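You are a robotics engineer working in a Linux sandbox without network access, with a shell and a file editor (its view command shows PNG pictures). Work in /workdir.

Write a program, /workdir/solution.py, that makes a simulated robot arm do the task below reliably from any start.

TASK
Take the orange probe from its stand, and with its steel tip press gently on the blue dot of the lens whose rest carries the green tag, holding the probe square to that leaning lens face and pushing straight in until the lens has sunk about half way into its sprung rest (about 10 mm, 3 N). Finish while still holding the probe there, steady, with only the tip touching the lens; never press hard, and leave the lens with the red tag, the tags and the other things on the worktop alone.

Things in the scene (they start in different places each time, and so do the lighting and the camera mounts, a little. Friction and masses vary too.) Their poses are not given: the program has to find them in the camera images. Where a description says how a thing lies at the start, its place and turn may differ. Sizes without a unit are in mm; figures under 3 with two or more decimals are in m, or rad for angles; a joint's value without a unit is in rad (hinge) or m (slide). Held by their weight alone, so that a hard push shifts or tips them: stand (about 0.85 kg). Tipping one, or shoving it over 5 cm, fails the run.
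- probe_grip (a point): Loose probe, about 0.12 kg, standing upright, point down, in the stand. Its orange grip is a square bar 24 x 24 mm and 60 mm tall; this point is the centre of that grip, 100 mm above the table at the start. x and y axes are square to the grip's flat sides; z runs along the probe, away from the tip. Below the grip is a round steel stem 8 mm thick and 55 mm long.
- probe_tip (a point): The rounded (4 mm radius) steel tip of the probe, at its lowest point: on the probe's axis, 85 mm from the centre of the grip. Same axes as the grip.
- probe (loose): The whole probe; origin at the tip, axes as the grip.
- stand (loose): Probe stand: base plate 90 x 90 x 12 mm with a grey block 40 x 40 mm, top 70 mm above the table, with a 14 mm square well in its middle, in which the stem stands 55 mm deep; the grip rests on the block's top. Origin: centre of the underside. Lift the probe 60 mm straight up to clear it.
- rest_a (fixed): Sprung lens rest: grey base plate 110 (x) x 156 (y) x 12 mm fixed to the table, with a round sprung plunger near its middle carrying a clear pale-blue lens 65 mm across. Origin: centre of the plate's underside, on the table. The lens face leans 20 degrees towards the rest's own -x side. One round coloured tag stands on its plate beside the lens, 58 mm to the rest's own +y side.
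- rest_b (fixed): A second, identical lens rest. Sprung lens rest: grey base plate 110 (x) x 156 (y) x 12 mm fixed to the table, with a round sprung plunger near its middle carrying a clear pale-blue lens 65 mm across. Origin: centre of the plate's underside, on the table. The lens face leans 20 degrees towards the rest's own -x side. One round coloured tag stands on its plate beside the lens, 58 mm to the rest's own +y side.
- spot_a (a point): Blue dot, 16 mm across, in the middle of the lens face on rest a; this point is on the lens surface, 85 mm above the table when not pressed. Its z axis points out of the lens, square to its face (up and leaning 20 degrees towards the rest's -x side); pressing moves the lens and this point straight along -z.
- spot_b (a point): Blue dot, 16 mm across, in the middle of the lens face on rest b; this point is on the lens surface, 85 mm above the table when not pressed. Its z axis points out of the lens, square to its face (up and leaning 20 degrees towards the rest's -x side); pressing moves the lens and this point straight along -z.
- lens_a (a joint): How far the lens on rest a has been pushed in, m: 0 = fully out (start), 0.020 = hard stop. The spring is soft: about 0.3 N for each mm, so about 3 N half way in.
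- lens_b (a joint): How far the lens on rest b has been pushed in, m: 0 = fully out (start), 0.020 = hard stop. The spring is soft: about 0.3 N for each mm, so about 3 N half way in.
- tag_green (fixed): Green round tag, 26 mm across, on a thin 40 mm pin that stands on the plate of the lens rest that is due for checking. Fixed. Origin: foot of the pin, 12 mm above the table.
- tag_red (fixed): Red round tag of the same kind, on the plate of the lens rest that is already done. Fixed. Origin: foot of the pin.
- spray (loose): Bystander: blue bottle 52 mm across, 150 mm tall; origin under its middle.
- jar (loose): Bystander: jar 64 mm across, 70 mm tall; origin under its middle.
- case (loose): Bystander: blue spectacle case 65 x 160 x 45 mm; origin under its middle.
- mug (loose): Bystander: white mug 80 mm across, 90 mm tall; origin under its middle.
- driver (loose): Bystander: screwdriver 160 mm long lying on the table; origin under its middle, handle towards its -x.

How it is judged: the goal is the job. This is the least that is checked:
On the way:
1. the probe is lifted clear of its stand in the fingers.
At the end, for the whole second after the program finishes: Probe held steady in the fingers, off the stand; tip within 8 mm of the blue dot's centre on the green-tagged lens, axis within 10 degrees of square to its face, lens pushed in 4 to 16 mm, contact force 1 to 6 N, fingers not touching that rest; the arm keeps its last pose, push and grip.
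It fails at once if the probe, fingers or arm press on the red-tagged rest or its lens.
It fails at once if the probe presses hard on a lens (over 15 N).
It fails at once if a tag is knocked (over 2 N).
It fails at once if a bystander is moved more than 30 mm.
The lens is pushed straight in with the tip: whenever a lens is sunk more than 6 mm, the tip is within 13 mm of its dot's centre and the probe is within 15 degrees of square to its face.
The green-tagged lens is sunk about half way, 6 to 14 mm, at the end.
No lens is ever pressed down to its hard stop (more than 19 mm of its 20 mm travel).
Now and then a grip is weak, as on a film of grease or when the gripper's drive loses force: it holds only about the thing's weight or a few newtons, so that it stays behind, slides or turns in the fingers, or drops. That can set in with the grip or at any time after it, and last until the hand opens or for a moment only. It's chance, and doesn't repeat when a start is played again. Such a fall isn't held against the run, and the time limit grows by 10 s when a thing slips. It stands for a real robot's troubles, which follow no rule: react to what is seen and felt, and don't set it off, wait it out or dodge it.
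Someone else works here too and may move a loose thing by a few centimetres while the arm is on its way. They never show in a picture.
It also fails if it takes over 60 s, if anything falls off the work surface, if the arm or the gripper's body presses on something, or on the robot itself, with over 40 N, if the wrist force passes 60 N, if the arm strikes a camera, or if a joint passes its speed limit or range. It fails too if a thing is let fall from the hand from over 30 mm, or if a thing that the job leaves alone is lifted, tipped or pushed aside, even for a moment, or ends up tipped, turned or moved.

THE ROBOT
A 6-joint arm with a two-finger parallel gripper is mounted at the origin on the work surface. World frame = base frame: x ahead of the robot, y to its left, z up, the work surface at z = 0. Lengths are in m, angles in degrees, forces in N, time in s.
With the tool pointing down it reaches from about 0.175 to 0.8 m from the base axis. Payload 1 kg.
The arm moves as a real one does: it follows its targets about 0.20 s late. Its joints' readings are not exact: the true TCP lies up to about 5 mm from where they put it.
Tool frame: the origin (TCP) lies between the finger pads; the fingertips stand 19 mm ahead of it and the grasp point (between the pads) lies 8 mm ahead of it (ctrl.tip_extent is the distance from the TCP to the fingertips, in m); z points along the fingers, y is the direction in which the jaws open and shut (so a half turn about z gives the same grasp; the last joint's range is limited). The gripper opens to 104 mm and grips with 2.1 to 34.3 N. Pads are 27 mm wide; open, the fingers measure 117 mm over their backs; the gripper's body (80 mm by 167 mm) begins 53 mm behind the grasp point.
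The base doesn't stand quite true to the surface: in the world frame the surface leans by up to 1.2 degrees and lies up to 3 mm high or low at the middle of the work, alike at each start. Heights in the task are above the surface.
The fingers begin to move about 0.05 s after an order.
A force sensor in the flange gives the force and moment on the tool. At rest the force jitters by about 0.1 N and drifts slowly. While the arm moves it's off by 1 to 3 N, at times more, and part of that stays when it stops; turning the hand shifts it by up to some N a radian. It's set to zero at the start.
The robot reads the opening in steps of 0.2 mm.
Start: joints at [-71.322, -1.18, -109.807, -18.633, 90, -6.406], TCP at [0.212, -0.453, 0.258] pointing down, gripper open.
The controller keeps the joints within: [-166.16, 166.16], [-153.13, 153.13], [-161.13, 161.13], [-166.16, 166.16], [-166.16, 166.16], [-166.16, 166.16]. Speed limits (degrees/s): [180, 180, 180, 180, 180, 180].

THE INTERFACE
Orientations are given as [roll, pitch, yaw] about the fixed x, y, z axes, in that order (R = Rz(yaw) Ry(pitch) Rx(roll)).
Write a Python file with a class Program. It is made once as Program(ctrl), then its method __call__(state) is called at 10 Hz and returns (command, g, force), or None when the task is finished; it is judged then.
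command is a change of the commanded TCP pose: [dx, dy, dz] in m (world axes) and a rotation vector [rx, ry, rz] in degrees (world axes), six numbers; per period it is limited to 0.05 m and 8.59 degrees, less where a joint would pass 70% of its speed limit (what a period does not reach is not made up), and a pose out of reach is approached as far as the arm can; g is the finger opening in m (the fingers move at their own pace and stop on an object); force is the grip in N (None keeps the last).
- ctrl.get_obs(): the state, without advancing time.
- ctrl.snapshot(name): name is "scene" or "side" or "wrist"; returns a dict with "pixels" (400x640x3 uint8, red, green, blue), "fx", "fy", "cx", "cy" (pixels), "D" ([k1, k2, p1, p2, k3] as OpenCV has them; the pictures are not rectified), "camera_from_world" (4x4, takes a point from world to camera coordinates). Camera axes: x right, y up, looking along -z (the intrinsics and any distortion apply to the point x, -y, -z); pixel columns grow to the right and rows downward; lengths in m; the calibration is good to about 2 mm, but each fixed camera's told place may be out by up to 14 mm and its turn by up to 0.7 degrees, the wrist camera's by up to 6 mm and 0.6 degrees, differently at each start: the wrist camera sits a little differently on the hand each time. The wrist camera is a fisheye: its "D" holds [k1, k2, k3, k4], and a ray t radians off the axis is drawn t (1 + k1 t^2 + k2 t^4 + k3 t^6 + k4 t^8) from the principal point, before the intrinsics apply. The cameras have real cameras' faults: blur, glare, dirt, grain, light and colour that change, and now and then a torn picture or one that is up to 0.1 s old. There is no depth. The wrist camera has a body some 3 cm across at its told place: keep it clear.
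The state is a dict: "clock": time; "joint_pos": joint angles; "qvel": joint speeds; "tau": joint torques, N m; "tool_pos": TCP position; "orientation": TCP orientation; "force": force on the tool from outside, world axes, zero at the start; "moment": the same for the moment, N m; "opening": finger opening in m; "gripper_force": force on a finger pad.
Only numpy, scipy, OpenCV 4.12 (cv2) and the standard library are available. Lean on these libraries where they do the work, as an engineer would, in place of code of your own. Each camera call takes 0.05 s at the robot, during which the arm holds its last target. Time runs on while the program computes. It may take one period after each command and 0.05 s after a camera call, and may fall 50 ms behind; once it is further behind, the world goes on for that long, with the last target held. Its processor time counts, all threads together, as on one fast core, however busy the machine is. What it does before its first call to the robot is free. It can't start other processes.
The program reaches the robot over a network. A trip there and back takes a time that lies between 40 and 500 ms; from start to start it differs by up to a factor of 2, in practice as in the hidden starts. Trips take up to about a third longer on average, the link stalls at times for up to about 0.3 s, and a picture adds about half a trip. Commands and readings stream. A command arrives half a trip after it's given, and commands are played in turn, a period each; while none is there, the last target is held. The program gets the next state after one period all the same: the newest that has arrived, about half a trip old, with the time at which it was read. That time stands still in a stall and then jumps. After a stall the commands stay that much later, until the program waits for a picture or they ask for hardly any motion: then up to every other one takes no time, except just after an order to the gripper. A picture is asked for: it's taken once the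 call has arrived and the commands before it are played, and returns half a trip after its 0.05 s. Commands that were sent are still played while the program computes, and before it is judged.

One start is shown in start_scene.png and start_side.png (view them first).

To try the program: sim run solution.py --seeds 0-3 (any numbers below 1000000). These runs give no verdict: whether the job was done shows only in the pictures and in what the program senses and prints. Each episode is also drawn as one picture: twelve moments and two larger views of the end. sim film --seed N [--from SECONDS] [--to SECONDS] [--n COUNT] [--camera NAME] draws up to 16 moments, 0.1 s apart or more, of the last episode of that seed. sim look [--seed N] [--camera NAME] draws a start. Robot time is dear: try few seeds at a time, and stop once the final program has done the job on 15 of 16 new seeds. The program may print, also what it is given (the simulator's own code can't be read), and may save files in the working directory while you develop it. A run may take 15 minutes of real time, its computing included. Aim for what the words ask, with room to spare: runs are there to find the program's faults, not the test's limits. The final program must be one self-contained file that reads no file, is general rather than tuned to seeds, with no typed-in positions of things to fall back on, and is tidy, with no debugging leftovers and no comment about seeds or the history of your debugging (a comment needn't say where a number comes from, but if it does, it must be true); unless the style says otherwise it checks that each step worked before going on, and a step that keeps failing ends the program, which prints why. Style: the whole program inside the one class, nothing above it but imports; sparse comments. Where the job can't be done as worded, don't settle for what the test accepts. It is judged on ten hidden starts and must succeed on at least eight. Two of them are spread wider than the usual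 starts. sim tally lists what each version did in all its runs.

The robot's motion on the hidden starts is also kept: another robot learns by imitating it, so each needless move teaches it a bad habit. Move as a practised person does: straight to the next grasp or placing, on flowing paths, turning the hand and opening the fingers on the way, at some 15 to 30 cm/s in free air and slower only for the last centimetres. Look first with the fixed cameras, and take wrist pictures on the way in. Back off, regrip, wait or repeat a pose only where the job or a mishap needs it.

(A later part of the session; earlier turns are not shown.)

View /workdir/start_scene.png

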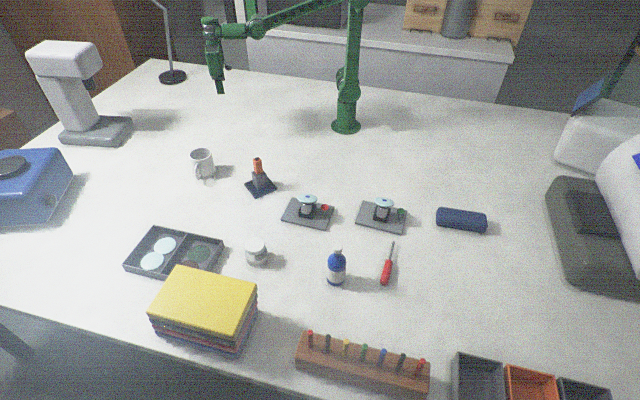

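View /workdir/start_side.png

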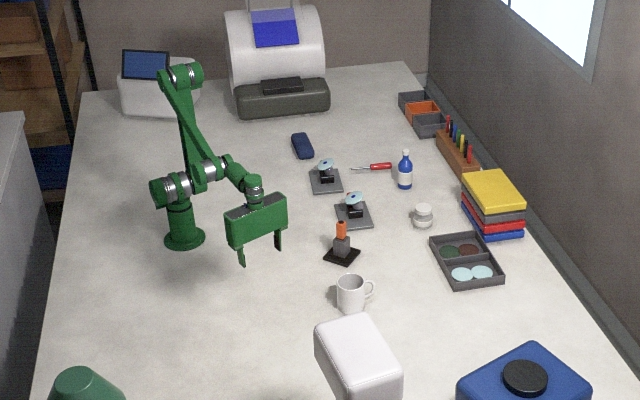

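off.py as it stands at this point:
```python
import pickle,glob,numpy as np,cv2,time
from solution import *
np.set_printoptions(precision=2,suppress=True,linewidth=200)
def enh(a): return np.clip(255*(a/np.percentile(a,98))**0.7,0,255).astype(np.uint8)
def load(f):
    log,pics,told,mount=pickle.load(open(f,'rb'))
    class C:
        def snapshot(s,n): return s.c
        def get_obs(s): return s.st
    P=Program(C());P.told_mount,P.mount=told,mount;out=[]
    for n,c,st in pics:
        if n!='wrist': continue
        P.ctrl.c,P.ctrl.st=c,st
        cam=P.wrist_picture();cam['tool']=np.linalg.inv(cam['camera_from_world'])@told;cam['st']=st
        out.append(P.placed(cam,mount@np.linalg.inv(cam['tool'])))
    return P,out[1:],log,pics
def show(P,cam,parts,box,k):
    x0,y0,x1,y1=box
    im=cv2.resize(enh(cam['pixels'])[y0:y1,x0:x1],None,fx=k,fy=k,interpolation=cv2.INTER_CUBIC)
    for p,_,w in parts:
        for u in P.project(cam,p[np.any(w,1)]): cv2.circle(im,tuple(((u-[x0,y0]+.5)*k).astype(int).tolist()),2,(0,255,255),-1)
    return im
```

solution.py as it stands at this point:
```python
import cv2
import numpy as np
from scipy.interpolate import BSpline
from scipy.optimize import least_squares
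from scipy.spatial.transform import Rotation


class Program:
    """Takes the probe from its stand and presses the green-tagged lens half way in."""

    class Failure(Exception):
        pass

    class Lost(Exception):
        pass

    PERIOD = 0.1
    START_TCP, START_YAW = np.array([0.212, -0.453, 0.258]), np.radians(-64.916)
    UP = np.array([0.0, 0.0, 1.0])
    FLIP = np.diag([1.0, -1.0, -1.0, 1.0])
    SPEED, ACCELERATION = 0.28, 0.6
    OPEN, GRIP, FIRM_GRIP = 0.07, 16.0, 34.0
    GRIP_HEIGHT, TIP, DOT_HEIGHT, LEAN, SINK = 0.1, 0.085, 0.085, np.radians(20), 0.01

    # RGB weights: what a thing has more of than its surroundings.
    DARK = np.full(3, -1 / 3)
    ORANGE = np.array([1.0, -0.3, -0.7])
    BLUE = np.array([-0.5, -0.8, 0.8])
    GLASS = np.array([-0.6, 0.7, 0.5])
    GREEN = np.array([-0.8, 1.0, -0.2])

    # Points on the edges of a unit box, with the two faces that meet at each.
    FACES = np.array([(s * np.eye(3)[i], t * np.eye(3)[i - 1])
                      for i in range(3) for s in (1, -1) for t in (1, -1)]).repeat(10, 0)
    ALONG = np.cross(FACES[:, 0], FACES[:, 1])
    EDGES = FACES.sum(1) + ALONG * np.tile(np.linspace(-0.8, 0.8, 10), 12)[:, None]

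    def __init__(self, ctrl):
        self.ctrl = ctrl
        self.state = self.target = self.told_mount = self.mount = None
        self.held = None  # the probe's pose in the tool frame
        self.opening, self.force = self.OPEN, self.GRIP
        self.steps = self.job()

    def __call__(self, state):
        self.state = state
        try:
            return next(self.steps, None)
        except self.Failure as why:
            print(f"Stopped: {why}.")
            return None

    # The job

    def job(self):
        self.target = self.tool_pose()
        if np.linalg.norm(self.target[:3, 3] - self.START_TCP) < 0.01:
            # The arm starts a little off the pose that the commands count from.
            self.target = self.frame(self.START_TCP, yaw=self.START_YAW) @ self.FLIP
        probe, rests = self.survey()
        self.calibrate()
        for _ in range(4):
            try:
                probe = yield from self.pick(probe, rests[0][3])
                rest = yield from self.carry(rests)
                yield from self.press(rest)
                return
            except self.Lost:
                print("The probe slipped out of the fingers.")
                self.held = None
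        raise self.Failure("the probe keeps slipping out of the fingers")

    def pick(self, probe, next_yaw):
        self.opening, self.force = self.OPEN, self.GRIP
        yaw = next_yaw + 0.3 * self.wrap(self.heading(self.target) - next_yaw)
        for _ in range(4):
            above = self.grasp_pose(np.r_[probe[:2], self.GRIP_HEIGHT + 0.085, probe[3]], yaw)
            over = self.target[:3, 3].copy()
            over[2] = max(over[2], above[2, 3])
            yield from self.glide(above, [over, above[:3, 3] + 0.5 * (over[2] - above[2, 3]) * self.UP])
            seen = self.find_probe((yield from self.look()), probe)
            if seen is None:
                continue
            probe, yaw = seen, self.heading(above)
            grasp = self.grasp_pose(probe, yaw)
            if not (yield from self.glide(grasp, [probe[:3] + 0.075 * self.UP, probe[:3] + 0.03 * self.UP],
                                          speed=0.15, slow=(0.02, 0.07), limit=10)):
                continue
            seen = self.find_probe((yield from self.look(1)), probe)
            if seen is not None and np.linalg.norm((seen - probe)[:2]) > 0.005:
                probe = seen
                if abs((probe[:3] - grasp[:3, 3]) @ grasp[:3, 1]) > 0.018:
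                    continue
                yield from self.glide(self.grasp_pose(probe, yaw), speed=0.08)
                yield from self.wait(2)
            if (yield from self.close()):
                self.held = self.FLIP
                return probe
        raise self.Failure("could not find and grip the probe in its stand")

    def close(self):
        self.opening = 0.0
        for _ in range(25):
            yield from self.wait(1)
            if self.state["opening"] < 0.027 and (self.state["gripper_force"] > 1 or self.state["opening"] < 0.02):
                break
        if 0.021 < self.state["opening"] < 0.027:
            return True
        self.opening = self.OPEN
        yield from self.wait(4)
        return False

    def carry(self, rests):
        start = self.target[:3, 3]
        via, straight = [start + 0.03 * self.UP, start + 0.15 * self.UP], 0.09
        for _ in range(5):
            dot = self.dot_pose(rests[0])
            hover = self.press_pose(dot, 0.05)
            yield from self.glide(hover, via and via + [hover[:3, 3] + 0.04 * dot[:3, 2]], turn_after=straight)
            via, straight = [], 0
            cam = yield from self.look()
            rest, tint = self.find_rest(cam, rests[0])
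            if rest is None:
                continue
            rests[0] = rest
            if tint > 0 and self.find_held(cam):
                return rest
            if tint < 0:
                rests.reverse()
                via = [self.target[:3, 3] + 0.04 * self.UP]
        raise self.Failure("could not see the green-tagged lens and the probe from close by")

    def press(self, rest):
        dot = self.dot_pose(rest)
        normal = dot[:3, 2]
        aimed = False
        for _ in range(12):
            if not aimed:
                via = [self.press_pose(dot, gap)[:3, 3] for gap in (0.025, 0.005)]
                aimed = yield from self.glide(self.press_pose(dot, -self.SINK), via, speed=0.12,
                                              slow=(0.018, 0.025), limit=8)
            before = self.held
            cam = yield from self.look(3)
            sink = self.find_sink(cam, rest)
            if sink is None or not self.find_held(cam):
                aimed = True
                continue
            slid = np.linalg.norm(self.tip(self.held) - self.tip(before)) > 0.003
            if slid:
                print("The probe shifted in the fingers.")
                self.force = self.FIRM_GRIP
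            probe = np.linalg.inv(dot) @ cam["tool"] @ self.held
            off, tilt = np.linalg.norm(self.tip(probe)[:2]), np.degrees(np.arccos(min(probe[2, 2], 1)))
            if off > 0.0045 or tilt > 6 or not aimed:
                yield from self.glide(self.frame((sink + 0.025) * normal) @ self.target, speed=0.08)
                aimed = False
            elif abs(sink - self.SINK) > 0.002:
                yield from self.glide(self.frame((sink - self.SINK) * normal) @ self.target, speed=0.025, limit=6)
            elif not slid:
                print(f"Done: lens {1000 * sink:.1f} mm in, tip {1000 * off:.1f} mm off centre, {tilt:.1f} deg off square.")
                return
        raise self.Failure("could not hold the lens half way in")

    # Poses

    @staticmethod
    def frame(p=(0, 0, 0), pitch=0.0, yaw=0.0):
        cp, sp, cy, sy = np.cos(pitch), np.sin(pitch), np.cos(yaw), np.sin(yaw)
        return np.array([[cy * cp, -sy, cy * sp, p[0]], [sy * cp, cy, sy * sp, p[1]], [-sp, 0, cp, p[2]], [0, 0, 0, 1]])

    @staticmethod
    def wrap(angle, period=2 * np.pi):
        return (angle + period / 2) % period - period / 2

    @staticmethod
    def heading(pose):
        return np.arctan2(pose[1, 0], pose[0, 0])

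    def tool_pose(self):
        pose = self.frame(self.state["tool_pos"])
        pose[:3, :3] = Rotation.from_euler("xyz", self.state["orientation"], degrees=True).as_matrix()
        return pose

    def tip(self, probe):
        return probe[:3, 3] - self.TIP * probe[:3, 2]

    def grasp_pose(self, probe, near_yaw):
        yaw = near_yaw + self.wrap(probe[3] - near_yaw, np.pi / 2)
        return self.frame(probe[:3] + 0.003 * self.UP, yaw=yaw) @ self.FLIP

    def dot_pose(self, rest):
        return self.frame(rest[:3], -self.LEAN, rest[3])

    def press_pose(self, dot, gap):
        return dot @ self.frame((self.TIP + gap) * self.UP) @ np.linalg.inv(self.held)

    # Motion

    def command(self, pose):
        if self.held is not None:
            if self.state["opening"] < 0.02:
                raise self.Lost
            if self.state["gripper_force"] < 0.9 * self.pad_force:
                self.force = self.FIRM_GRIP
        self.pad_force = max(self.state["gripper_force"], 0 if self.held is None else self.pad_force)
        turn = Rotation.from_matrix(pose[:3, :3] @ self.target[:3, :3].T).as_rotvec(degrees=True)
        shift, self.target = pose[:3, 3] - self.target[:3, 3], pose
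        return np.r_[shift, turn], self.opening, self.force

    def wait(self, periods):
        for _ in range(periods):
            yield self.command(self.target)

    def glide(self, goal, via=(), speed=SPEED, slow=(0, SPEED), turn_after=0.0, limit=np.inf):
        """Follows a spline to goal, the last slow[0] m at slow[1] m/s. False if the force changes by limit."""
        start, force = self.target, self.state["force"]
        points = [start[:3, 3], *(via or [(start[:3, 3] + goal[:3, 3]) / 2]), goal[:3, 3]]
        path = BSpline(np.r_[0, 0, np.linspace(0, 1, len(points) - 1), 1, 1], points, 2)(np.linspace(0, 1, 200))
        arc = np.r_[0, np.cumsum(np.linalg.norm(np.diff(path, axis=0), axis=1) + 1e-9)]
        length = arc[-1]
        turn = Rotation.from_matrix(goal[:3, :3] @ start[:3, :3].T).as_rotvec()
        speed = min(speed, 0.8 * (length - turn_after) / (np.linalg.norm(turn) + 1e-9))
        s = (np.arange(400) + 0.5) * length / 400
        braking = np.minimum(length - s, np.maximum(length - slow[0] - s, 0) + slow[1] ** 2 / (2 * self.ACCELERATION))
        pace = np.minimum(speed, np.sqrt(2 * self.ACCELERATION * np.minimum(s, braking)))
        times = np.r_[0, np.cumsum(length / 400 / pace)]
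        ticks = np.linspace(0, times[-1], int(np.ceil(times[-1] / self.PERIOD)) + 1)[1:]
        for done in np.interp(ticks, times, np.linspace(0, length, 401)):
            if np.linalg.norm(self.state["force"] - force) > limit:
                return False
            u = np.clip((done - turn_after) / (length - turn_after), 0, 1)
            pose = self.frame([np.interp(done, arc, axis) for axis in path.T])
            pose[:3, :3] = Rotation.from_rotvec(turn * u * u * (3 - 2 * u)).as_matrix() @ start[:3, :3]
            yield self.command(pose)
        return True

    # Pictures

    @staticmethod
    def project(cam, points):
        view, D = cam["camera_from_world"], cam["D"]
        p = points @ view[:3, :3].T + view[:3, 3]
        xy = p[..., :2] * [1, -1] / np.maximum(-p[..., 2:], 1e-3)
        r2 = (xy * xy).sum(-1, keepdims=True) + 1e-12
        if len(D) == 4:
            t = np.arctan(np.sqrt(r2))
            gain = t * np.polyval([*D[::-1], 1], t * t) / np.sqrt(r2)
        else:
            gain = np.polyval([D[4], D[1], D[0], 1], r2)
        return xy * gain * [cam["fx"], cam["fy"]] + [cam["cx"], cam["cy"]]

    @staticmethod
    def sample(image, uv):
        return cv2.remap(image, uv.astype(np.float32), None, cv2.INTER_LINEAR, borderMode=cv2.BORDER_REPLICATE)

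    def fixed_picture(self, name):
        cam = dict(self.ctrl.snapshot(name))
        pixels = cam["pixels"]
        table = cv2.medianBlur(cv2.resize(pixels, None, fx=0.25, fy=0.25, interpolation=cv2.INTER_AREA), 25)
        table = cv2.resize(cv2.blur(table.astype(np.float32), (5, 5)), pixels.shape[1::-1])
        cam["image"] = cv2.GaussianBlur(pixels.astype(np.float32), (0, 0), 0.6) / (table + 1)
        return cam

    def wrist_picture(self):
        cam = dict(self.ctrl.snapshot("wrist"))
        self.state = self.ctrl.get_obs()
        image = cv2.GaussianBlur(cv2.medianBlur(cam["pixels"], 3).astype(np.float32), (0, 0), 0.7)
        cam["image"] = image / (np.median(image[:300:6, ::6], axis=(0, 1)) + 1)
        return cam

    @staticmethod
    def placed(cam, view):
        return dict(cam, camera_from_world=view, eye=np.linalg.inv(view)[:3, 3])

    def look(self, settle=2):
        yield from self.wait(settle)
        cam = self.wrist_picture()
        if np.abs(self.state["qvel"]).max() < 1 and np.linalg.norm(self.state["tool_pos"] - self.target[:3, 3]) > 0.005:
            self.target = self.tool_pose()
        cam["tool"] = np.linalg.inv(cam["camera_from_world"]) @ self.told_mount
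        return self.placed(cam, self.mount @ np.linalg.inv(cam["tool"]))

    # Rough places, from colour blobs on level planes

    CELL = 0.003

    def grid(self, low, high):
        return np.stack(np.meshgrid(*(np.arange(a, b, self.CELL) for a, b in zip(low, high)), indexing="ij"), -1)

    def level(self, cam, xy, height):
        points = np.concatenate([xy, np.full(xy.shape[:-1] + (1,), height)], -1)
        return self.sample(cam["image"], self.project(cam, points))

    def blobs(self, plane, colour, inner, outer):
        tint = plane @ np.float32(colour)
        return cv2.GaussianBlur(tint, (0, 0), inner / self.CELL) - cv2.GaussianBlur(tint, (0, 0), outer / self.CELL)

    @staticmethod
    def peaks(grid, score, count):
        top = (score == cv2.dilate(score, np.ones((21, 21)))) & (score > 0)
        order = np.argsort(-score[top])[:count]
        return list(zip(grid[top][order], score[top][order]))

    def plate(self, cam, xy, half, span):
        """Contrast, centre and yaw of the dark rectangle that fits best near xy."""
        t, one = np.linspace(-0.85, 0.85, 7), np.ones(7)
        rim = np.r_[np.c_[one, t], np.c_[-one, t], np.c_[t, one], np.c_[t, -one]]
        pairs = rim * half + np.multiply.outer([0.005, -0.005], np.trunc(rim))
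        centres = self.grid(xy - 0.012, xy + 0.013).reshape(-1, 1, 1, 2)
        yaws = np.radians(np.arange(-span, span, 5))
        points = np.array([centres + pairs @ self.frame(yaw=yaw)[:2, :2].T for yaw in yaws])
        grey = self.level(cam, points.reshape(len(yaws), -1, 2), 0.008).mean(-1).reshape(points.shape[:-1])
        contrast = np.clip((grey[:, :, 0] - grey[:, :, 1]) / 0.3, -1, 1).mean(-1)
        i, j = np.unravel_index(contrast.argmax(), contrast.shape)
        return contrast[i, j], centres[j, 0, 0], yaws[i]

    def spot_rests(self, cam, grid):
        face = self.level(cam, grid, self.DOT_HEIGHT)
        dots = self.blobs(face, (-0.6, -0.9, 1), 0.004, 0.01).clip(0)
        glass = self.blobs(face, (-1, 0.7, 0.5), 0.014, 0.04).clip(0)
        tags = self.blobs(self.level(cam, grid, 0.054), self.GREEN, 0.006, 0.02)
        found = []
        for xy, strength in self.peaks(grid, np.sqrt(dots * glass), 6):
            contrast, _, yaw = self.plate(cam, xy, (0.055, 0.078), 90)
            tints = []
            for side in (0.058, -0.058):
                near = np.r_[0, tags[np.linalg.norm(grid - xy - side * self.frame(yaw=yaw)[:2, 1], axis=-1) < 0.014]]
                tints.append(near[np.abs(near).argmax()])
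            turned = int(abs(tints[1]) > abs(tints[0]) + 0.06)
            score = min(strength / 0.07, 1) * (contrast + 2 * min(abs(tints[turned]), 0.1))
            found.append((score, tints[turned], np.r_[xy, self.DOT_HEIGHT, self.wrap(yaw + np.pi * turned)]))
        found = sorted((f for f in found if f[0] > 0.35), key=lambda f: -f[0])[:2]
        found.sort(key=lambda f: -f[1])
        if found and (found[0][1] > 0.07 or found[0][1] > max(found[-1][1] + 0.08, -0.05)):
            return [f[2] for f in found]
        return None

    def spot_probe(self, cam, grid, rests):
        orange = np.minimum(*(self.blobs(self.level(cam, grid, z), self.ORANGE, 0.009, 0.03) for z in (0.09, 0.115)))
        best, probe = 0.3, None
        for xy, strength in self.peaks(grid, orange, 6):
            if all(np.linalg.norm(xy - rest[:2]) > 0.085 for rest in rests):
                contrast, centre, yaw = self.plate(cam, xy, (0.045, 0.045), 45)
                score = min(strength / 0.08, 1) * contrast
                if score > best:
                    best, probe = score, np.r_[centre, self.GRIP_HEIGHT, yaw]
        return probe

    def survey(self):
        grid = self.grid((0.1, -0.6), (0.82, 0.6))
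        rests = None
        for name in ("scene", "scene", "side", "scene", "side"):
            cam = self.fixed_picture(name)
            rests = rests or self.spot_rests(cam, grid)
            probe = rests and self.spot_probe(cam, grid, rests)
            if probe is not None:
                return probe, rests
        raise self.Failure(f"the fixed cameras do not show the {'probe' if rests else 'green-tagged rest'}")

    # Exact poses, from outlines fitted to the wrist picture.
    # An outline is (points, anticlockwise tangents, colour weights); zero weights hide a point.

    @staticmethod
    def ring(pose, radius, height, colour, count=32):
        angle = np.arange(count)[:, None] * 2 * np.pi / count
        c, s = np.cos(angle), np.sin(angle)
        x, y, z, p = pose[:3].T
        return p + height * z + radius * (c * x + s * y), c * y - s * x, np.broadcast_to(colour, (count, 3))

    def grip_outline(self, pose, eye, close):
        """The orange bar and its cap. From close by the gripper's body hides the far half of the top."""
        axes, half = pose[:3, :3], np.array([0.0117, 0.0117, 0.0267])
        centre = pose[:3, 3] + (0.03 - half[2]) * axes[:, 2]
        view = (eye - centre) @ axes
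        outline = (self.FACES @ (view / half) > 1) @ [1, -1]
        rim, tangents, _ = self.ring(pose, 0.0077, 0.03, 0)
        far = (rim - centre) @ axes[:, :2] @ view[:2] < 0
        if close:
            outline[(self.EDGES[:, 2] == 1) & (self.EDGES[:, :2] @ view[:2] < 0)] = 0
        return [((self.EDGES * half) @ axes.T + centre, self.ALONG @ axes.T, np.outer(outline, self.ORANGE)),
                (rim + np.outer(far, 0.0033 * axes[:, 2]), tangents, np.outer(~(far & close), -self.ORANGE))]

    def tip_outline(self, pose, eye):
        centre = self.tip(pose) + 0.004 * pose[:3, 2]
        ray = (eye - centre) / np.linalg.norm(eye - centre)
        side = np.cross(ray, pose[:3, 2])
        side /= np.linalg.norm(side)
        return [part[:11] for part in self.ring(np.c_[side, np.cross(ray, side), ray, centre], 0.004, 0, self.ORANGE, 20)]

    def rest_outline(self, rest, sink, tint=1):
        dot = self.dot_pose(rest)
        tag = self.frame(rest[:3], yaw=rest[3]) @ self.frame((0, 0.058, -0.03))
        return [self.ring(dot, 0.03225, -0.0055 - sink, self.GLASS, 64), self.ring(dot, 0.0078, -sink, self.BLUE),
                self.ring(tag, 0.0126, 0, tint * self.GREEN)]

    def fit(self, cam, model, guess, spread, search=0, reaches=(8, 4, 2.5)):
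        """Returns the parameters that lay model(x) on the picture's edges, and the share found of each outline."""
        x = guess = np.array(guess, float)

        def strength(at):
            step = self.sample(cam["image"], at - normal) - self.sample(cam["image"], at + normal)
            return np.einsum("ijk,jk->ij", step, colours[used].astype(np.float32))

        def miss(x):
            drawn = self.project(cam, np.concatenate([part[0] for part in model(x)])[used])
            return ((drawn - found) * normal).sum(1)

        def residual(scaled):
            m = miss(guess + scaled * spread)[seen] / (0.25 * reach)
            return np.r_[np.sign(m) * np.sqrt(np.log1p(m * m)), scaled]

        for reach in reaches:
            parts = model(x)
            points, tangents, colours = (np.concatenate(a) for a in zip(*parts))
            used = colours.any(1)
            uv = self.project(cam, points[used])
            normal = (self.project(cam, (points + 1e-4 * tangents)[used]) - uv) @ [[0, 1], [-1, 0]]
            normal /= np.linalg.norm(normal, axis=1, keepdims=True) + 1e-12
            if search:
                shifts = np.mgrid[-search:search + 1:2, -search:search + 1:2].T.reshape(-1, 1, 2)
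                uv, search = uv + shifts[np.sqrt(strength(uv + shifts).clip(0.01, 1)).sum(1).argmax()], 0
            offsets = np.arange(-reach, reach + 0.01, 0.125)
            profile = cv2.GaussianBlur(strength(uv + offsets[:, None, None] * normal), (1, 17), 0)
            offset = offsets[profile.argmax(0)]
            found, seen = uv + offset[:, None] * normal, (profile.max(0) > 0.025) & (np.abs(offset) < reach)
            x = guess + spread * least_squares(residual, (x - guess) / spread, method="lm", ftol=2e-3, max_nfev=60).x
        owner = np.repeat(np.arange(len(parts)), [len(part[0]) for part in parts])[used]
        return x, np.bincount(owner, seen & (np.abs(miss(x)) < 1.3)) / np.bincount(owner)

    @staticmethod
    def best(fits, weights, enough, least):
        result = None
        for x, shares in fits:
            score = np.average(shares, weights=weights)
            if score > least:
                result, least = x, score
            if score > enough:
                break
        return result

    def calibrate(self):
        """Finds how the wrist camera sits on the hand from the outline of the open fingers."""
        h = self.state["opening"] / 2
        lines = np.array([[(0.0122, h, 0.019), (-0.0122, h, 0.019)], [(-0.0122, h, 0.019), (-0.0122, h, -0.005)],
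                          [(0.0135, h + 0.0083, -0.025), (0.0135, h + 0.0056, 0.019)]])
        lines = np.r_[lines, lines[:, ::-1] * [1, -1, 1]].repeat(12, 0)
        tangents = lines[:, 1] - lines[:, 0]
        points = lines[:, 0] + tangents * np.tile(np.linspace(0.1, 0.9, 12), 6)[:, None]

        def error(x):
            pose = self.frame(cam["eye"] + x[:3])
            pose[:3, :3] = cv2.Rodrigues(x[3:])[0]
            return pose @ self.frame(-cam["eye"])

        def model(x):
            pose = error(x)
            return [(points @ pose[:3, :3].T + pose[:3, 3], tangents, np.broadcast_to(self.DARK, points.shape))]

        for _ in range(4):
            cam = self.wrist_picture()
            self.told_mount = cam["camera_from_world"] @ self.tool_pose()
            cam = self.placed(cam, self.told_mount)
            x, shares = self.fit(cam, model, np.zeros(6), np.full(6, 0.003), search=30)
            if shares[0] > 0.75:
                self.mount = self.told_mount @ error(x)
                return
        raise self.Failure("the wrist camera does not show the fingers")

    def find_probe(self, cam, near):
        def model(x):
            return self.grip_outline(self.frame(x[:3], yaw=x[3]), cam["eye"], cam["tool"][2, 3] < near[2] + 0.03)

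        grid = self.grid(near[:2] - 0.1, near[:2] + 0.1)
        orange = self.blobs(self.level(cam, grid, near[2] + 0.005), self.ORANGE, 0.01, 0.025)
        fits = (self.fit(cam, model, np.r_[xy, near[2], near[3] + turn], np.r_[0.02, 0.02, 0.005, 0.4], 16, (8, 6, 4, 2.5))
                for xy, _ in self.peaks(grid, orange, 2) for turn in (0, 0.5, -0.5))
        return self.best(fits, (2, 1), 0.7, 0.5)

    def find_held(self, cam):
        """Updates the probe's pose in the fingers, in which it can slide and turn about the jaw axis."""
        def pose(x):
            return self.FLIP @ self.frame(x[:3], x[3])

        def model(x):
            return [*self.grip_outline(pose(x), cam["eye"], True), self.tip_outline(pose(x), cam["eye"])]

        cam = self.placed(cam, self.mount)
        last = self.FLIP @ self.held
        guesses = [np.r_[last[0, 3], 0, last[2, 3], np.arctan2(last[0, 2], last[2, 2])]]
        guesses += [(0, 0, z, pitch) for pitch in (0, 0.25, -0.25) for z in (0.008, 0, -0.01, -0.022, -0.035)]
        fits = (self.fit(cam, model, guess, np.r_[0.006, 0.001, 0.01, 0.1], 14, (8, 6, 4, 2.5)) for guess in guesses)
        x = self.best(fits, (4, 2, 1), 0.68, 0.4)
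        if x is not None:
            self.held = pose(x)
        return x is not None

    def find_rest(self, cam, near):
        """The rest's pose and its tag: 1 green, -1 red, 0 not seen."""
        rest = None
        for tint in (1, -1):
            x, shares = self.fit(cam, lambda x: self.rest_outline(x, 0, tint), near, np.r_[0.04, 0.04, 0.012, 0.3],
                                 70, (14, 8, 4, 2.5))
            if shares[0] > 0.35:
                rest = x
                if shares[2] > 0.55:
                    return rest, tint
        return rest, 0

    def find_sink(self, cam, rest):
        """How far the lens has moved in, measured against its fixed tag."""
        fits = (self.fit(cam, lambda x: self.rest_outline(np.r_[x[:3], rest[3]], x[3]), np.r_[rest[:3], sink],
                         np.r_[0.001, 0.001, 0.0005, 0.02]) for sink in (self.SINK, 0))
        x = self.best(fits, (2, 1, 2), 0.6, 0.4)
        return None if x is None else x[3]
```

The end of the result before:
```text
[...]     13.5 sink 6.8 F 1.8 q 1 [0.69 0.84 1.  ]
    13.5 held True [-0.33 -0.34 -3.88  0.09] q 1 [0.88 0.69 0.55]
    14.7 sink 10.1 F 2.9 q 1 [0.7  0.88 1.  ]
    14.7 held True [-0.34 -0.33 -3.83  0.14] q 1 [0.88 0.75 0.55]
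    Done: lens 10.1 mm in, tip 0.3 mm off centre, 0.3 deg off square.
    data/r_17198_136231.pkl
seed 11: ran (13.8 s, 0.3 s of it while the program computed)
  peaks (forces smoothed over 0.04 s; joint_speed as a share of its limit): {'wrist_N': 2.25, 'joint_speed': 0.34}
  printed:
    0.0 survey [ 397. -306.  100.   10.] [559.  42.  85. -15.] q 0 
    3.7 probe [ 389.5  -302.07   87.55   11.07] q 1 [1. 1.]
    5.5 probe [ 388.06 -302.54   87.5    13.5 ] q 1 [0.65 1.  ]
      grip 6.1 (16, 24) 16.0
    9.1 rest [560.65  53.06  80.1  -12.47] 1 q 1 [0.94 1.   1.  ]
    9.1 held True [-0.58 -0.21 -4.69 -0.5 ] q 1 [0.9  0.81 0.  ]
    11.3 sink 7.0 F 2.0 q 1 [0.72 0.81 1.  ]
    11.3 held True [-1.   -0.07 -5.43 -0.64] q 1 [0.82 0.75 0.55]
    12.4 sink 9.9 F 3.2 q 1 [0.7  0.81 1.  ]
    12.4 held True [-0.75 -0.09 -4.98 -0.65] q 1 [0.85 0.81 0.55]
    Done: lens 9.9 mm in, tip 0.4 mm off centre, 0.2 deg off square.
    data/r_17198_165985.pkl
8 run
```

```bash
cd /workdir; python3 - <<'E'
s=open('solution.py').read()
def rep(a,b):
    global s
    assert a in s,a
    s=s.replace(a,b)
def between(a,b,new):
    global s
    i=s.index(a);j=s.index(b);s=s[:i]+new+s[j:]
rep('''        axes, half = pose[:3, :3], np.array([0.0117, 0.0117, 0.0267])
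        centre = pose[:3, 3] + (0.03 - half[2]) * axes[:, 2]
''','''        axes, centre, half = pose[:3, :3], pose[:3, 3], np.array([0.0117, 0.0117, 0.0267])
''')
rep('self.ring(pose, 0.0077, 0.03, 0)','self.ring(pose, 0.0077, half[2], 0)')
rep('''        yaw = near_yaw + self.wrap(probe[3] - near_yaw, np.pi / 2)
        return self.frame(probe[:3] + 0.003 * self.UP, yaw=yaw) @ self.FLIP''','''        return self.frame(probe[:3], yaw=near_yaw + self.wrap(probe[3] - near_yaw, np.pi / 2)) @ self.FLIP''')
between('    def find_probe','    def find_rest','''    def find_probe(self, cam, near):
        def model(x):
            return self.grip_outline(self.frame(x[:3], yaw=x[3]), cam["eye"], cam["tool"][2, 3] < near[2] + 0.03)

        grid = self.grid(near[:2] - 0.1, near[:2] + 0.1)
        orange = self.blobs(self.level(cam, grid, near[2]), self.ORANGE, 0.01, 0.025)
        fits = (self.fit(cam, model, np.r_[xy, near[2], near[3] + turn], np.r_[0.02, 0.02, 0.005, 0.4], 16)
                for xy, _ in self.peaks(grid, orange, 2) for turn in (0, 0.5, -0.5))
        return self.best(fits, (2, 1), 0.7, 0.55)

    def stand_yaw(self, cam, probe):
        """Sharpens the probe's yaw with the longer edges of the stand's plate, if the two are square."""
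        line = np.arange(-0.055, 0.055, 0.0007)
        patch = np.stack(np.meshgrid(line, line), -1)
        yaws, middle, contrast = probe[3] + np.radians(np.arange(-7, 7.1, 0.5)), np.abs(line) < 0.037, []
        for yaw in yaws:
            grey = self.level(cam, probe[:2] + patch @ self.frame(yaw=yaw)[:2, :2].T, probe[2] - 0.088)[..., 1]
            contrast.append(sum((np.gradient(g[middle].mean(0))[~middle] ** 2).sum() for g in (grey, grey.T)))
        best = np.argmax(contrast)
        return yaws[best] if 0 < best < len(yaws) - 1 and contrast[best] > 1.5 * min(contrast) else probe[3]

    def find_fallen(self, cam, near):
        """The lying probe's place and the heading of its tip."""
        def model(x):
            pose = self.frame(x[:3], -np.pi / 2, x[3])
            return [self.grip_outline(pose, cam["eye"], False)[0], self.stem_outline(pose, cam["eye"])]

        def guesses():
            for xy, _ in self.peaks(grid, self.blobs(plane, self.ORANGE, 0.012, 0.04), 4):
                tint = plane @ self.ORANGE * (np.linalg.norm(grid - xy, axis=-1) < 0.05)
                mask = tint > 0.5 * tint.max()
                if mask.sum() > 50:
                    axis = np.linalg.eigh(np.cov(grid[mask].T))[1][:, 1]
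                    for turn in (0, np.pi):
                        yield np.r_[grid[mask].mean(0), near[2], np.arctan2(axis[1], axis[0]) + turn]

        grid = self.grid(near[:2] - 0.25, near[:2] + 0.25)
        plane = self.level(cam, grid, near[2])
        fits = (self.fit(cam, model, guess, np.r_[0.02, 0.02, 0.003, 0.3], 10) for guess in guesses())
        return self.best(fits, (1, 1), 0.9, 0.58)

    def find_held(self, cam):
        """Updates the probe's pose in the fingers, in which it can slide and turn."""
        def pose(x):
            return self.FLIP @ self.frame(x[:3], x[3])

        def model(x):
            probe = pose(x) @ self.frame(yaw=x[4])
            return [*self.grip_outline(probe, cam["eye"], True), self.tip_outline(probe, cam["eye"])]

        cam = self.placed(cam, self.mount)
        last = self.FLIP @ self.held
        guesses = (np.r_[last[0, 3], 0, last[2, 3] + slide, np.arctan2(last[0, 2], last[2, 2]) + turn, 0]
                   for turn in (0, 0.25, -0.25) for slide in (0, 0.01, -0.01, -0.022, 0.022, -0.035))
        fits = (self.fit(cam, model, guess, np.r_[0.006, 0.001, 0.01, 0.1, 0.02], 14) for guess in guesses)
        x = self.best(fits, (4, 2, 1), 0.66, 0.4)
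        if x is not None:
            self.held = pose(x)
        return x is not None

''')
rep('reaches=(8, 4, 2.5)','reaches=(8, 6, 4, 2.5)')
between('    def tip_outline','    def rest_outline','''    def tip_frame(self, pose, eye):
        """At the centre of the rounded tip, with z towards the eye and x across the stem."""
        centre = self.tip(pose) + 0.004 * pose[:3, 2]
        ray = (eye - centre) / np.linalg.norm(eye - centre)
        side = np.cross(ray, pose[:3, 2])
        side /= np.linalg.norm(side)
        return np.c_[side, np.cross(ray, side), ray, centre]

    def tip_outline(self, pose, eye):
        return [part[:11] for part in self.ring(self.tip_frame(pose, eye), 0.004, 0, self.ORANGE, 20)]

    def stem_outline(self, pose, eye):
        side, _, _, centre = self.tip_frame(pose, eye).T
        sign, along = np.tile([1, -1], 10)[:, None], np.linspace(0, 0.042, 20)[:, None]
        return centre + along * pose[:3, 2] + 0.004 * sign * side, -sign * pose[:3, 2], np.tile(self.DARK, (20, 1))

''')
open('solution.py','w').write(s)
E
cat > t7.py <<'E'
from off import *
for f in sorted(glob.glob('data/r_*')):
    P,c,log,_=load(f)
    T=c[1]['tool'];near=np.r_[T[:2,3],.1,P.heading(T)]
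    a=P.find_probe(c[0],near);b=P.find_probe(c[1],a);P.held=P.FLIP
    t=time.time();y=P.stand_yaw(c[0],a);t=time.time()-t
    Q=[];fit=P.fit
    def F(*a,**k):
        r=fit(*a,**k);Q.append(r);return r
    P.fit=F;P.find_held(c[2]);P.find_held(c[3])
    print(np.degrees([near[3],a[3],b[3],y,P.stand_yaw(c[1],b)]),'%.3f open %.1f'%(t,c[2]['st']['opening']*1e3),len(Q),Q[0][0][:3]*1e3,Q[-1][0][:3]*1e3,np.degrees(Q[-1][0][3:]),Q[-1][1])
E
python3 t7.py
```

```text
[-41.31 -41.52 -41.41 -42.02 -42.41] 0.051 open 23.8 2 [ 2.28 -0.28 10.61] [ 1.84 -0.19  9.76] [0.54 0.2 ] [0.95 0.69 0.82]
[21.73 21.54 21.98 21.04 20.98] 0.051 open 24.0 2 [ 0.79 -0.08  4.5 ] [ 0.75 -0.07  4.36] [-0.45  0.09] [0.88 0.81 0.82]
[-3.2  -3.37 -3.16 -5.37 -5.16] 0.051 open 23.8 2 [0.04 0.   3.18] [ 0.18 -0.07  3.45] [-0.24  0.42] [0.85 0.94 1.  ]
[-46.35 -46.15 -45.51 -46.15 -46.01] 0.053 open 23.8 2 [0.51 0.07 0.74] [0.53 0.05 0.77] [0.41 0.24] [0.82 0.88 0.45]
[-40.71 -40.77 -40.52 -42.77 -43.02] 0.054 open 24.0 2 [ 0.86 -0.44  3.48] [ 0.79 -0.39  2.91] [0.18 0.59] [0.93 0.81 0.55]
[-61.86 -61.88 -61.04 -60.88 -60.54] 0.052 open 23.8 2 [-0.3   0.01  2.1 ] [-0.29 -0.    2.1 ] [-0.08 -0.31] [1.   0.94 0.09]
[-5.39 -5.39 -5.59 -6.39 -6.59] 0.053 open 24.0 2 [ 0.12  0.15 -0.69] [ 0.16  0.17 -0.56] [0.03 0.08] [0.88 0.88 1.  ]
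[-63.22 -63.74 -67.54 -68.74 -68.54] 0.057 open 25.2 2 [-0.05 -0.15  1.41] [-0.24 -0.18  0.21] [ 1.44 -2.57] [0.88 0.69 0.  ]
[-44.11 -44.   -43.43 -45.   -44.93] 0.058 open 24.0 2 [-0.63 -0.05 -0.31] [-0.66 -0.02 -0.31] [-0.04  0.07] [0.88 0.69 0.82]
[-16.51 -16.48 -18.09 -20.98 -21.09] 0.052 open 24.8 2 [-1.03 -0.4  -2.13] [-1.37 -0.35 -2.75] [ 0.2  -1.14] [0.75 0.88 0.27]
[-2.51 -2.46 -4.66 -5.96 -5.66] 0.056 open 24.4 2 [-0.49 -0.14 -0.88] [-0.5  -0.27  0.02] [-0.86 -0.53] [0.93 0.56 0.64]
[11.07 11.01 13.3   9.51  9.3 ] 0.055 open 24.0 2 [-0.66 -0.31 -1.51] [-1.09 -0.09 -2.23] [-0.73  0.16] [0.85 0.75 0.27]
```

```bash
cd /workdir; python3 - <<'E'
s=open('solution.py').read()
def rep(a,b):
    global s
    assert a in s,a
    s=s.replace(a,b)
def between(a,b,new):
    global s
    i=s.index(a);j=s.index(b);s=s[:i]+new+s[j:]
between('        probe, rests = self.survey()','    # Poses','''        self.stand, self.rests = self.survey()
        self.calibrate()
        lost_at = None
        for _ in range(4):
            if lost_at is None:
                yield from self.pick_from_stand(4)
            elif np.linalg.norm((lost_at - self.stand[:3])[:2]) < 0.03:
                yield from self.pick_from_stand(2)
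            if self.held is None and lost_at is not None:
                yield from self.pick_from_table(lost_at)
            if self.held is None:
                raise self.Failure("could not find and grip the probe")
            try:
                yield from self.carry()
                yield from self.press(self.rests[0])
                return
            except self.Lost:
                print("The probe slipped out of the fingers.")
                self.held, lost_at = None, self.state["tool_pos"]
                self.opening, self.force = self.OPEN, self.GRIP
        raise self.Failure("the probe keeps slipping out of the fingers")

    def pick_from_stand(self, tries):
        yaw = self.rests[0][3] + 0.3 * self.wrap(self.heading(self.target) - self.rests[0][3])
        for _ in range(tries):
            above = self.frame(0.08 * self.UP) @ self.grasp_pose(yaw)
            yaw = self.heading(above)
            yield from self.travel(above)
            cam = yield from self.look()
            seen = self.find_probe(cam, self.stand)
            if seen is None:
                continue
            self.stand = np.r_[seen[:3], self.stand_yaw(cam, seen)]
            via = [seen[:3] + height * self.UP for height in (0.075, 0.03)]
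            if not (yield from self.glide(self.grasp_pose(yaw), via, speed=0.15, slow=(0.02, 0.07), limit=10)):
                continue
            seen = self.find_probe((yield from self.look(1)), self.stand)
            if seen is not None and np.linalg.norm((seen - self.stand)[:2]) > 0.005:
                self.stand = seen
                yield from self.glide(self.grasp_pose(yaw), speed=0.08)
                yield from self.wait(3)
            if (yield from self.grip(self.FLIP)):
                return

    def pick_from_table(self, lost_at):
        probe = np.r_[lost_at[:2], self.stand[2] - self.GRIP_HEIGHT + 0.012]
        yield from self.travel(self.frame(np.r_[probe[:2], self.CARRY], yaw=self.bearing(probe)) @ self.FLIP)
        lined_up = False
        for _ in range(6):
            seen = self.find_fallen((yield from self.look()), probe)
            if seen is None:
                continue
            probe, grasp, self.opening = seen, self.slanted_grasp(seen), 0.05
            via = [grasp[:3, 3] + height * self.UP for height in (0.07, 0.03)]
            if lined_up and (yield from self.glide(grasp, via, speed=0.12, slow=(0.025, 0.035), limit=8)):
                yield from self.wait(3)
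                if (yield from self.grip(np.linalg.inv(grasp) @ self.frame(probe[:3], -np.pi / 2, probe[3]))):
                    self.force = self.FIRM_GRIP
                    return
            yield from self.travel(self.frame(0.05 * self.UP) @ grasp @ self.frame(-0.06 * self.UP))
            lined_up = True

    def grip(self, held):
        before, self.opening = self.opening, 0.0
        for _ in range(25):
            yield from self.wait(1)
            if self.state["opening"] < (0.027 if self.state["gripper_force"] > 1 else 0.02):
                break
        if 0.021 < self.state["opening"] < 0.027:
            self.held, self.pad_force = held, 0.0
            return True
        self.opening = before
        yield from self.wait(4)
        return False

    def carry(self):
        start = self.target[:3, 3]
        via = [start + 0.03 * self.UP, np.r_[start[:2], self.CARRY]]
        straight = (via[0][2] + via[1][2]) / 2 - start[2]
        for _ in range(5):
            dot = self.dot_pose(self.rests[0])
            hover = self.press_pose(dot, 0.05)
            yield from self.glide(hover, via and via + [hover[:3, 3] + 0.04 * dot[:3, 2]], turn_after=straight)
            via, straight = [], 0.0
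            cam = yield from self.look()
            in_hand = self.find_held(cam)
            self.rests[0], tint = self.find_rest(cam, self.rests[0])
            if tint > 0 and in_hand:
                return
            if tint < 0:
                self.rests.reverse()
                via = [self.target[:3, 3] + 0.04 * self.UP]
        raise self.Failure("could not see the green-tagged lens and the probe from close by")

    def press(self, rest):
        dot = self.dot_pose(rest)
        normal = dot[:3, 2]
        aimed = False
        for _ in range(10):
            if not aimed:
                via = [self.press_pose(dot, gap)[:3, 3] for gap in (0.025, 0.005)]
                goal = self.press_pose(dot, -self.SINK)
                aimed = yield from self.glide(goal, via, speed=0.12, slow=(0.018, 0.025), limit=8)
            before = self.tip(self.held)
            sink, tool = yield from self.measure_press(rest)
            slid = np.linalg.norm(self.tip(self.held) - before) > 0.003
            if slid:
                print("The probe shifted in the fingers.")
                self.force = self.FIRM_GRIP
            probe = np.linalg.inv(dot) @ tool @ self.held
            tip = self.tip(probe)
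            off, tilt = np.linalg.norm(tip[:2]), np.degrees(np.arccos(min(probe[2, 2], 1)))
            depth = sink if sink > 0.002 else min(sink, -tip[2])
            if off > 0.0045 or tilt > 6 or not aimed:
                yield from self.glide(self.frame(max(depth + 0.025, 0.005) * normal) @ self.target, speed=0.08)
                aimed = False
            elif abs(sink - self.SINK) > 0.002:
                yield from self.glide(self.frame((depth - self.SINK) * normal) @ self.target, speed=0.025, limit=6)
            elif not slid:
                print(f"Done: lens {1000 * sink:.1f} mm in, tip {1000 * off:.1f} mm off centre, "
                      f"{tilt:.1f} degrees off square.")
                return
        raise self.Failure("could not hold the lens half way in")

    def measure_press(self, rest):
        for _ in range(4):
            cam = yield from self.look(3)
            sink = self.find_sink(cam, rest)
            if sink is not None and self.find_held(cam):
                return sink, cam["tool"]
        raise self.Failure("could not see how far the lens has sunk")

''')
between('    def grasp_pose','    def dot_pose','''    def grasp_pose(self, near_yaw):
        yaw = near_yaw + self.wrap(self.stand[3] - near_yaw, np.pi / 2)
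        return self.frame(self.stand[:3], yaw=yaw) @ self.FLIP

    def slanted_grasp(self, probe):
        """A grasp of the lying probe, slanted so that its tip can be turned down, clear of stand and rests."""
        fingers = np.mgrid[-0.014:0.014:3j, -0.034:0.034:2j, -0.045:0.019:5j].T.reshape(-1, 3)
        body = np.mgrid[-0.04:0.04:5j, -0.084:0.084:9j, -0.13:-0.045:5j].T.reshape(-1, 3)
        boxes = [(self.stand, 0, 0.045, 0.045, 0.012), (self.stand, 0, 0.02, 0.02, 0.07)]
        for rest in self.rests:
            boxes += [(rest, 0, 0.055, 0.078, 0.012), (rest, 0, 0.04, 0.04, 0.097), (rest, 0.058, 0.02, 0.02, 0.056)]
        if abs(self.wrap(probe[3] - self.bearing(probe))) < np.radians(160):
            for slant in np.radians([35, 27, 20]):
                grasp = self.frame(probe[:3] + 0.015 * self.UP, -slant, probe[3]) @ self.FLIP
                hand = np.r_[fingers, body] @ grasp[:3, :3].T + grasp[:3, 3] - (probe[2] - 0.012) * self.UP
                gaps = (np.abs((hand - [*at[:2], 0]) @ self.frame(yaw=at[3])[:3, :3] - [0, side, 0]) - half
                        for at, side, *half in boxes)
                if all(gap.max(1).min() > 0.005 for gap in gaps):
                    return grasp
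        raise self.Failure("the probe has fallen where the hand cannot safely take it")

''')
rep('''    def tool_pose(self):''','''    @staticmethod
    def bearing(point):
        return np.arctan2(point[1], point[0])

    def angles(self, tool):
        """Roll, pitch and yaw from pointing down, the yaw counted within the last joint's range."""
        roll, pitch, yaw = Rotation.from_matrix((tool @ self.FLIP)[:3, :3]).as_euler("xyz")
        bearing = self.bearing(tool[:3, 3])
        return np.array([roll, pitch, bearing + self.wrap(yaw - bearing)])

    def tool_pose(self):''')
rep('''            if self.state["gripper_force"] < 0.9 * self.pad_force:
                self.force = self.FIRM_GRIP
        self.pad_force = max(self.state["gripper_force"], 0 if self.held is None else self.pad_force)
''','''            self.pad_force = max(self.pad_force, self.state["gripper_force"])
            if self.state["gripper_force"] < 0.9 * min(self.pad_force, self.GRIP):
                self.force = self.FIRM_GRIP
''')
rep('''    def glide(self''','''    def travel(self, goal):
        here, there = self.target[:3, 3], goal[:3, 3]
        top = max(here[2], there[2])
        yield from self.glide(goal, [np.r_[here[:2], top], np.r_[there[:2], (top + there[2]) / 2]])

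    def glide(self''')
rep('''        turn = Rotation.from_matrix(goal[:3, :3] @ start[:3, :3].T).as_rotvec()
''','''        angles = self.angles(start)
        turn = self.angles(goal) - angles
''')
rep('''Rotation.from_rotvec(turn * u * u * (3 - 2 * u)).as_matrix() @ start[:3, :3]
            yield self.command(pose)''','''Rotation.from_euler("xyz", angles + turn * u * u * (3 - 2 * u)).as_matrix()
            yield self.command(pose @ self.FLIP)''')
rep("SPEED, ACCELERATION = 0.28, 0.6","SPEED, ACCELERATION, CARRY = 0.28, 0.6, 0.25")
rep('''        self.opening, self.force = self.OPEN, self.GRIP
        self.steps''','''        self.stand = self.rests = None  # x, y, z, yaw of the standing probe's grip and of the dots, green first
        self.opening, self.force, self.pad_force = self.OPEN, self.GRIP, 0.0
        self.steps''')
rep('''        rest = None
        for tint''','''        rest = near
        for tint''')
# a pad force that never reaches the order also counts as weak
rep('''            self.pad_force = max(self.pad_force, self.state["gripper_force"])
            if self.state["gripper_force"] < 0.9 * min(self.pad_force, self.GRIP):
''','''            if self.state["gripper_force"] < 0.9 * self.GRIP and self.state["clock"] > self.gripped_at + 0.15:
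''')
rep('self.held, self.pad_force = held, 0.0','self.held, self.gripped_at = held, self.state["clock"]')
rep('self.force, self.pad_force =','self.force, self.gripped_at =')
open('solution.py','w').write(s)
E
cat >> devtail.py <<'E'
    def find_fallen(s,*a):
        r=super().find_fallen(*a);s.say('fallen',s.f(r));return r
E
cat > inj.py <<'E'

Dev=Program
class Program(Dev):
    n=0
    def __call__(s,st):
        c=super().__call__(st)
        if c is None: return c
        if s.held is not None or s.n: s.n+=1
        if A<=s.n<B and s.held is not None: return c[0],0.028,c[2]
        return c
E
(cat solution.py devtail.py; echo "A,B=1,7"; cat inj.py) > inj_stay.py; (cat solution.py devtail.py; echo "A,B=14,17"; cat inj.py) > inj_drop.py
sim run inj_stay.py --seeds 6; sim run inj_drop.py --seeds 7-8
```

```text
seed 6: ran (17.61 s, 0.49 s of it while the program computed)
  peaks (forces smoothed over 0.04 s; joint_speed as a share of its limit): {'wrist_N': 1.97, 'joint_speed': 0.37}
  printed:
    0.0 survey [ 556. -174.  100.   25.] [433.  18.  85.  -5.] q 0 
    3.6 probe [ 533.4  -175.1    91.09   25.34] q 1 [0.6 1. ]
    5.3 probe [ 533.59 -174.82   92.1    21.62] q 1 [0.93 0.88]
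      grip 6.0 (16, 24) 16.0
      grip 6.3 (0, 27) 34.0
      grip 6.5 (0, 28) 34.0
    The probe slipped out of the fingers.
    9.5 probe [ 533.33 -175.38   92.04   21.8 ] q 1 [0.95 0.97]
    11.0 probe [ 534.7  -175.63   95.67   25.84] q 1 [0.65 0.88]
      grip 11.5 (16, 24) 16.0
    14.1 held True [-0.64 -0.37  0.26 -1.77] q 1 [0.85 0.62 0.45]
    14.1 rest [417.16  19.5   80.54  -4.12] 1 q 1 [0.77 0.78 1.  ]
    16.2 sink 9.2 F 3.6 q 1 [0.7  0.84 1.  ]
    16.2 held True [-0.69 -0.4  -0.82 -0.61] q 1 [0.88 0.69 0.  ]
    Done: lens 9.2 mm in, tip 1.5 mm off centre, 1.1 degrees off square.
    data/r_17851_176563.pkl
seed 6 drawn, picture: /workdir/pics/film_32_6.png
1 run
seed 7: ran (26.09 s, 0.83 s of it while the program computed)
  peaks (forces smoothed over 0.04 s; joint_speed as a share of its limit): {'wrist_N': 10.87, 'joint_speed': 0.68}
  printed:
    0.0 survey [451. 297. 100.  -5.] [634. -27.  85. -10.] q 0 
    5.2 probe [457.46 285.03  98.89  -5.04] q 1 [0.93 1.  ]
    6.9 probe [458.05 285.45  99.56  -5.64] q 1 [0.97 1.  ]
      grip 7.5 (16, 24) 16.0
      grip 9.3 (0, 27) 34.0
      grip 9.4 (0, 28) 34.0
    The probe slipped out of the fingers.
    11.2 fallen [434.59  77.65   9.6    2.88] q 6 [0.85 0.55]
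    13.4 fallen None q 2 [0.52 0.5 ]
    14.1 fallen [435.1   77.7   -1.07  -0.18] q 2 [0.78 0.5 ]
      grip 16.8 (17, 24) 34.0
      grip 17.2 (35, 24) 34.0
      grip 17.3 (34, 24) 34.0
    20.1 held True [ -1.61  -0.5   -8.8  -51.03] q 1 [0.75 0.94 0.  ]
    20.1 rest [640.35 -35.64  81.31  -7.  ] 0 q 2 [0.53 0.75 0.5 ]
    21.2 held True [ -1.71  -0.28  -8.98 -51.51] q 1 [0.85 0.94 0.  ]
    21.2 rest [640.12 -35.8   81.14  -8.3 ] 1 q 1 [0.61 1.   0.66]
    23.4 sink 5.3 F 0.5 q 1 [0.36 0.84 0.75]
    23.4 held True [ -1.92   0.37  -9.11 -50.09] q 1 [0.68 0.94 0.82]
    24.6 sink 10.2 F 2.2 q 2 [0.33 0.84 0.72]
    24.6 held True [ -1.91   0.34  -9.06 -50.01] q 1 [0.68 0.94 0.73]
    Done: lens 10.2 mm in, tip 2.5 mm off centre, 1.5 degrees off square.
    data/r_17870_152747.pkl
seed 8: ran (18.5 s, 1.19 s of it while the program computed)
  peaks (forces smoothed over 0.04 s; joint_speed as a share of its limit): {'wrist_N': 1.94, 'joint_speed': 0.44}
  printed:
    0.0 survey [ 601. -306.  100.  -20.] [490.  12.  85.  -5.] q 0 
    4.1 probe [ 572.25 -312.06   90.85  -16.72] q 1 [0.83 0.97]
    6.0 probe [ 571.38 -312.06   89.16  -18.95] q 1 [0.82 0.75]
      grip 6.7 (16, 24) 16.0
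      grip 8.5 (0, 26) 34.0
      grip 8.6 (0, 28) 34.0
      grip 8.8 (0, 20) 34.0
    The probe slipped out of the fingers.
    10.6 fallen [287.07 -30.73  -0.85 315.1 ] q 4 [0.72 0.9 ]
    13.0 fallen None q 6 [0.18 0.2 ]
    14.0 fallen None q 6 [0.07 0.35]
    15.0 fallen None q 6 [0.  0.4]
    16.0 fallen None q 6 [0.15 0.15]
    16.9 fallen None q 2 [0.  0.5]
    Stopped: could not find and grip the probe.
    data/r_17865_197977.pkl
seed 7 drawn, picture: /workdir/pics/film_34_7.png
seed 8 drawn, picture: /workdir/pics/film_34_8.png
2 run
```

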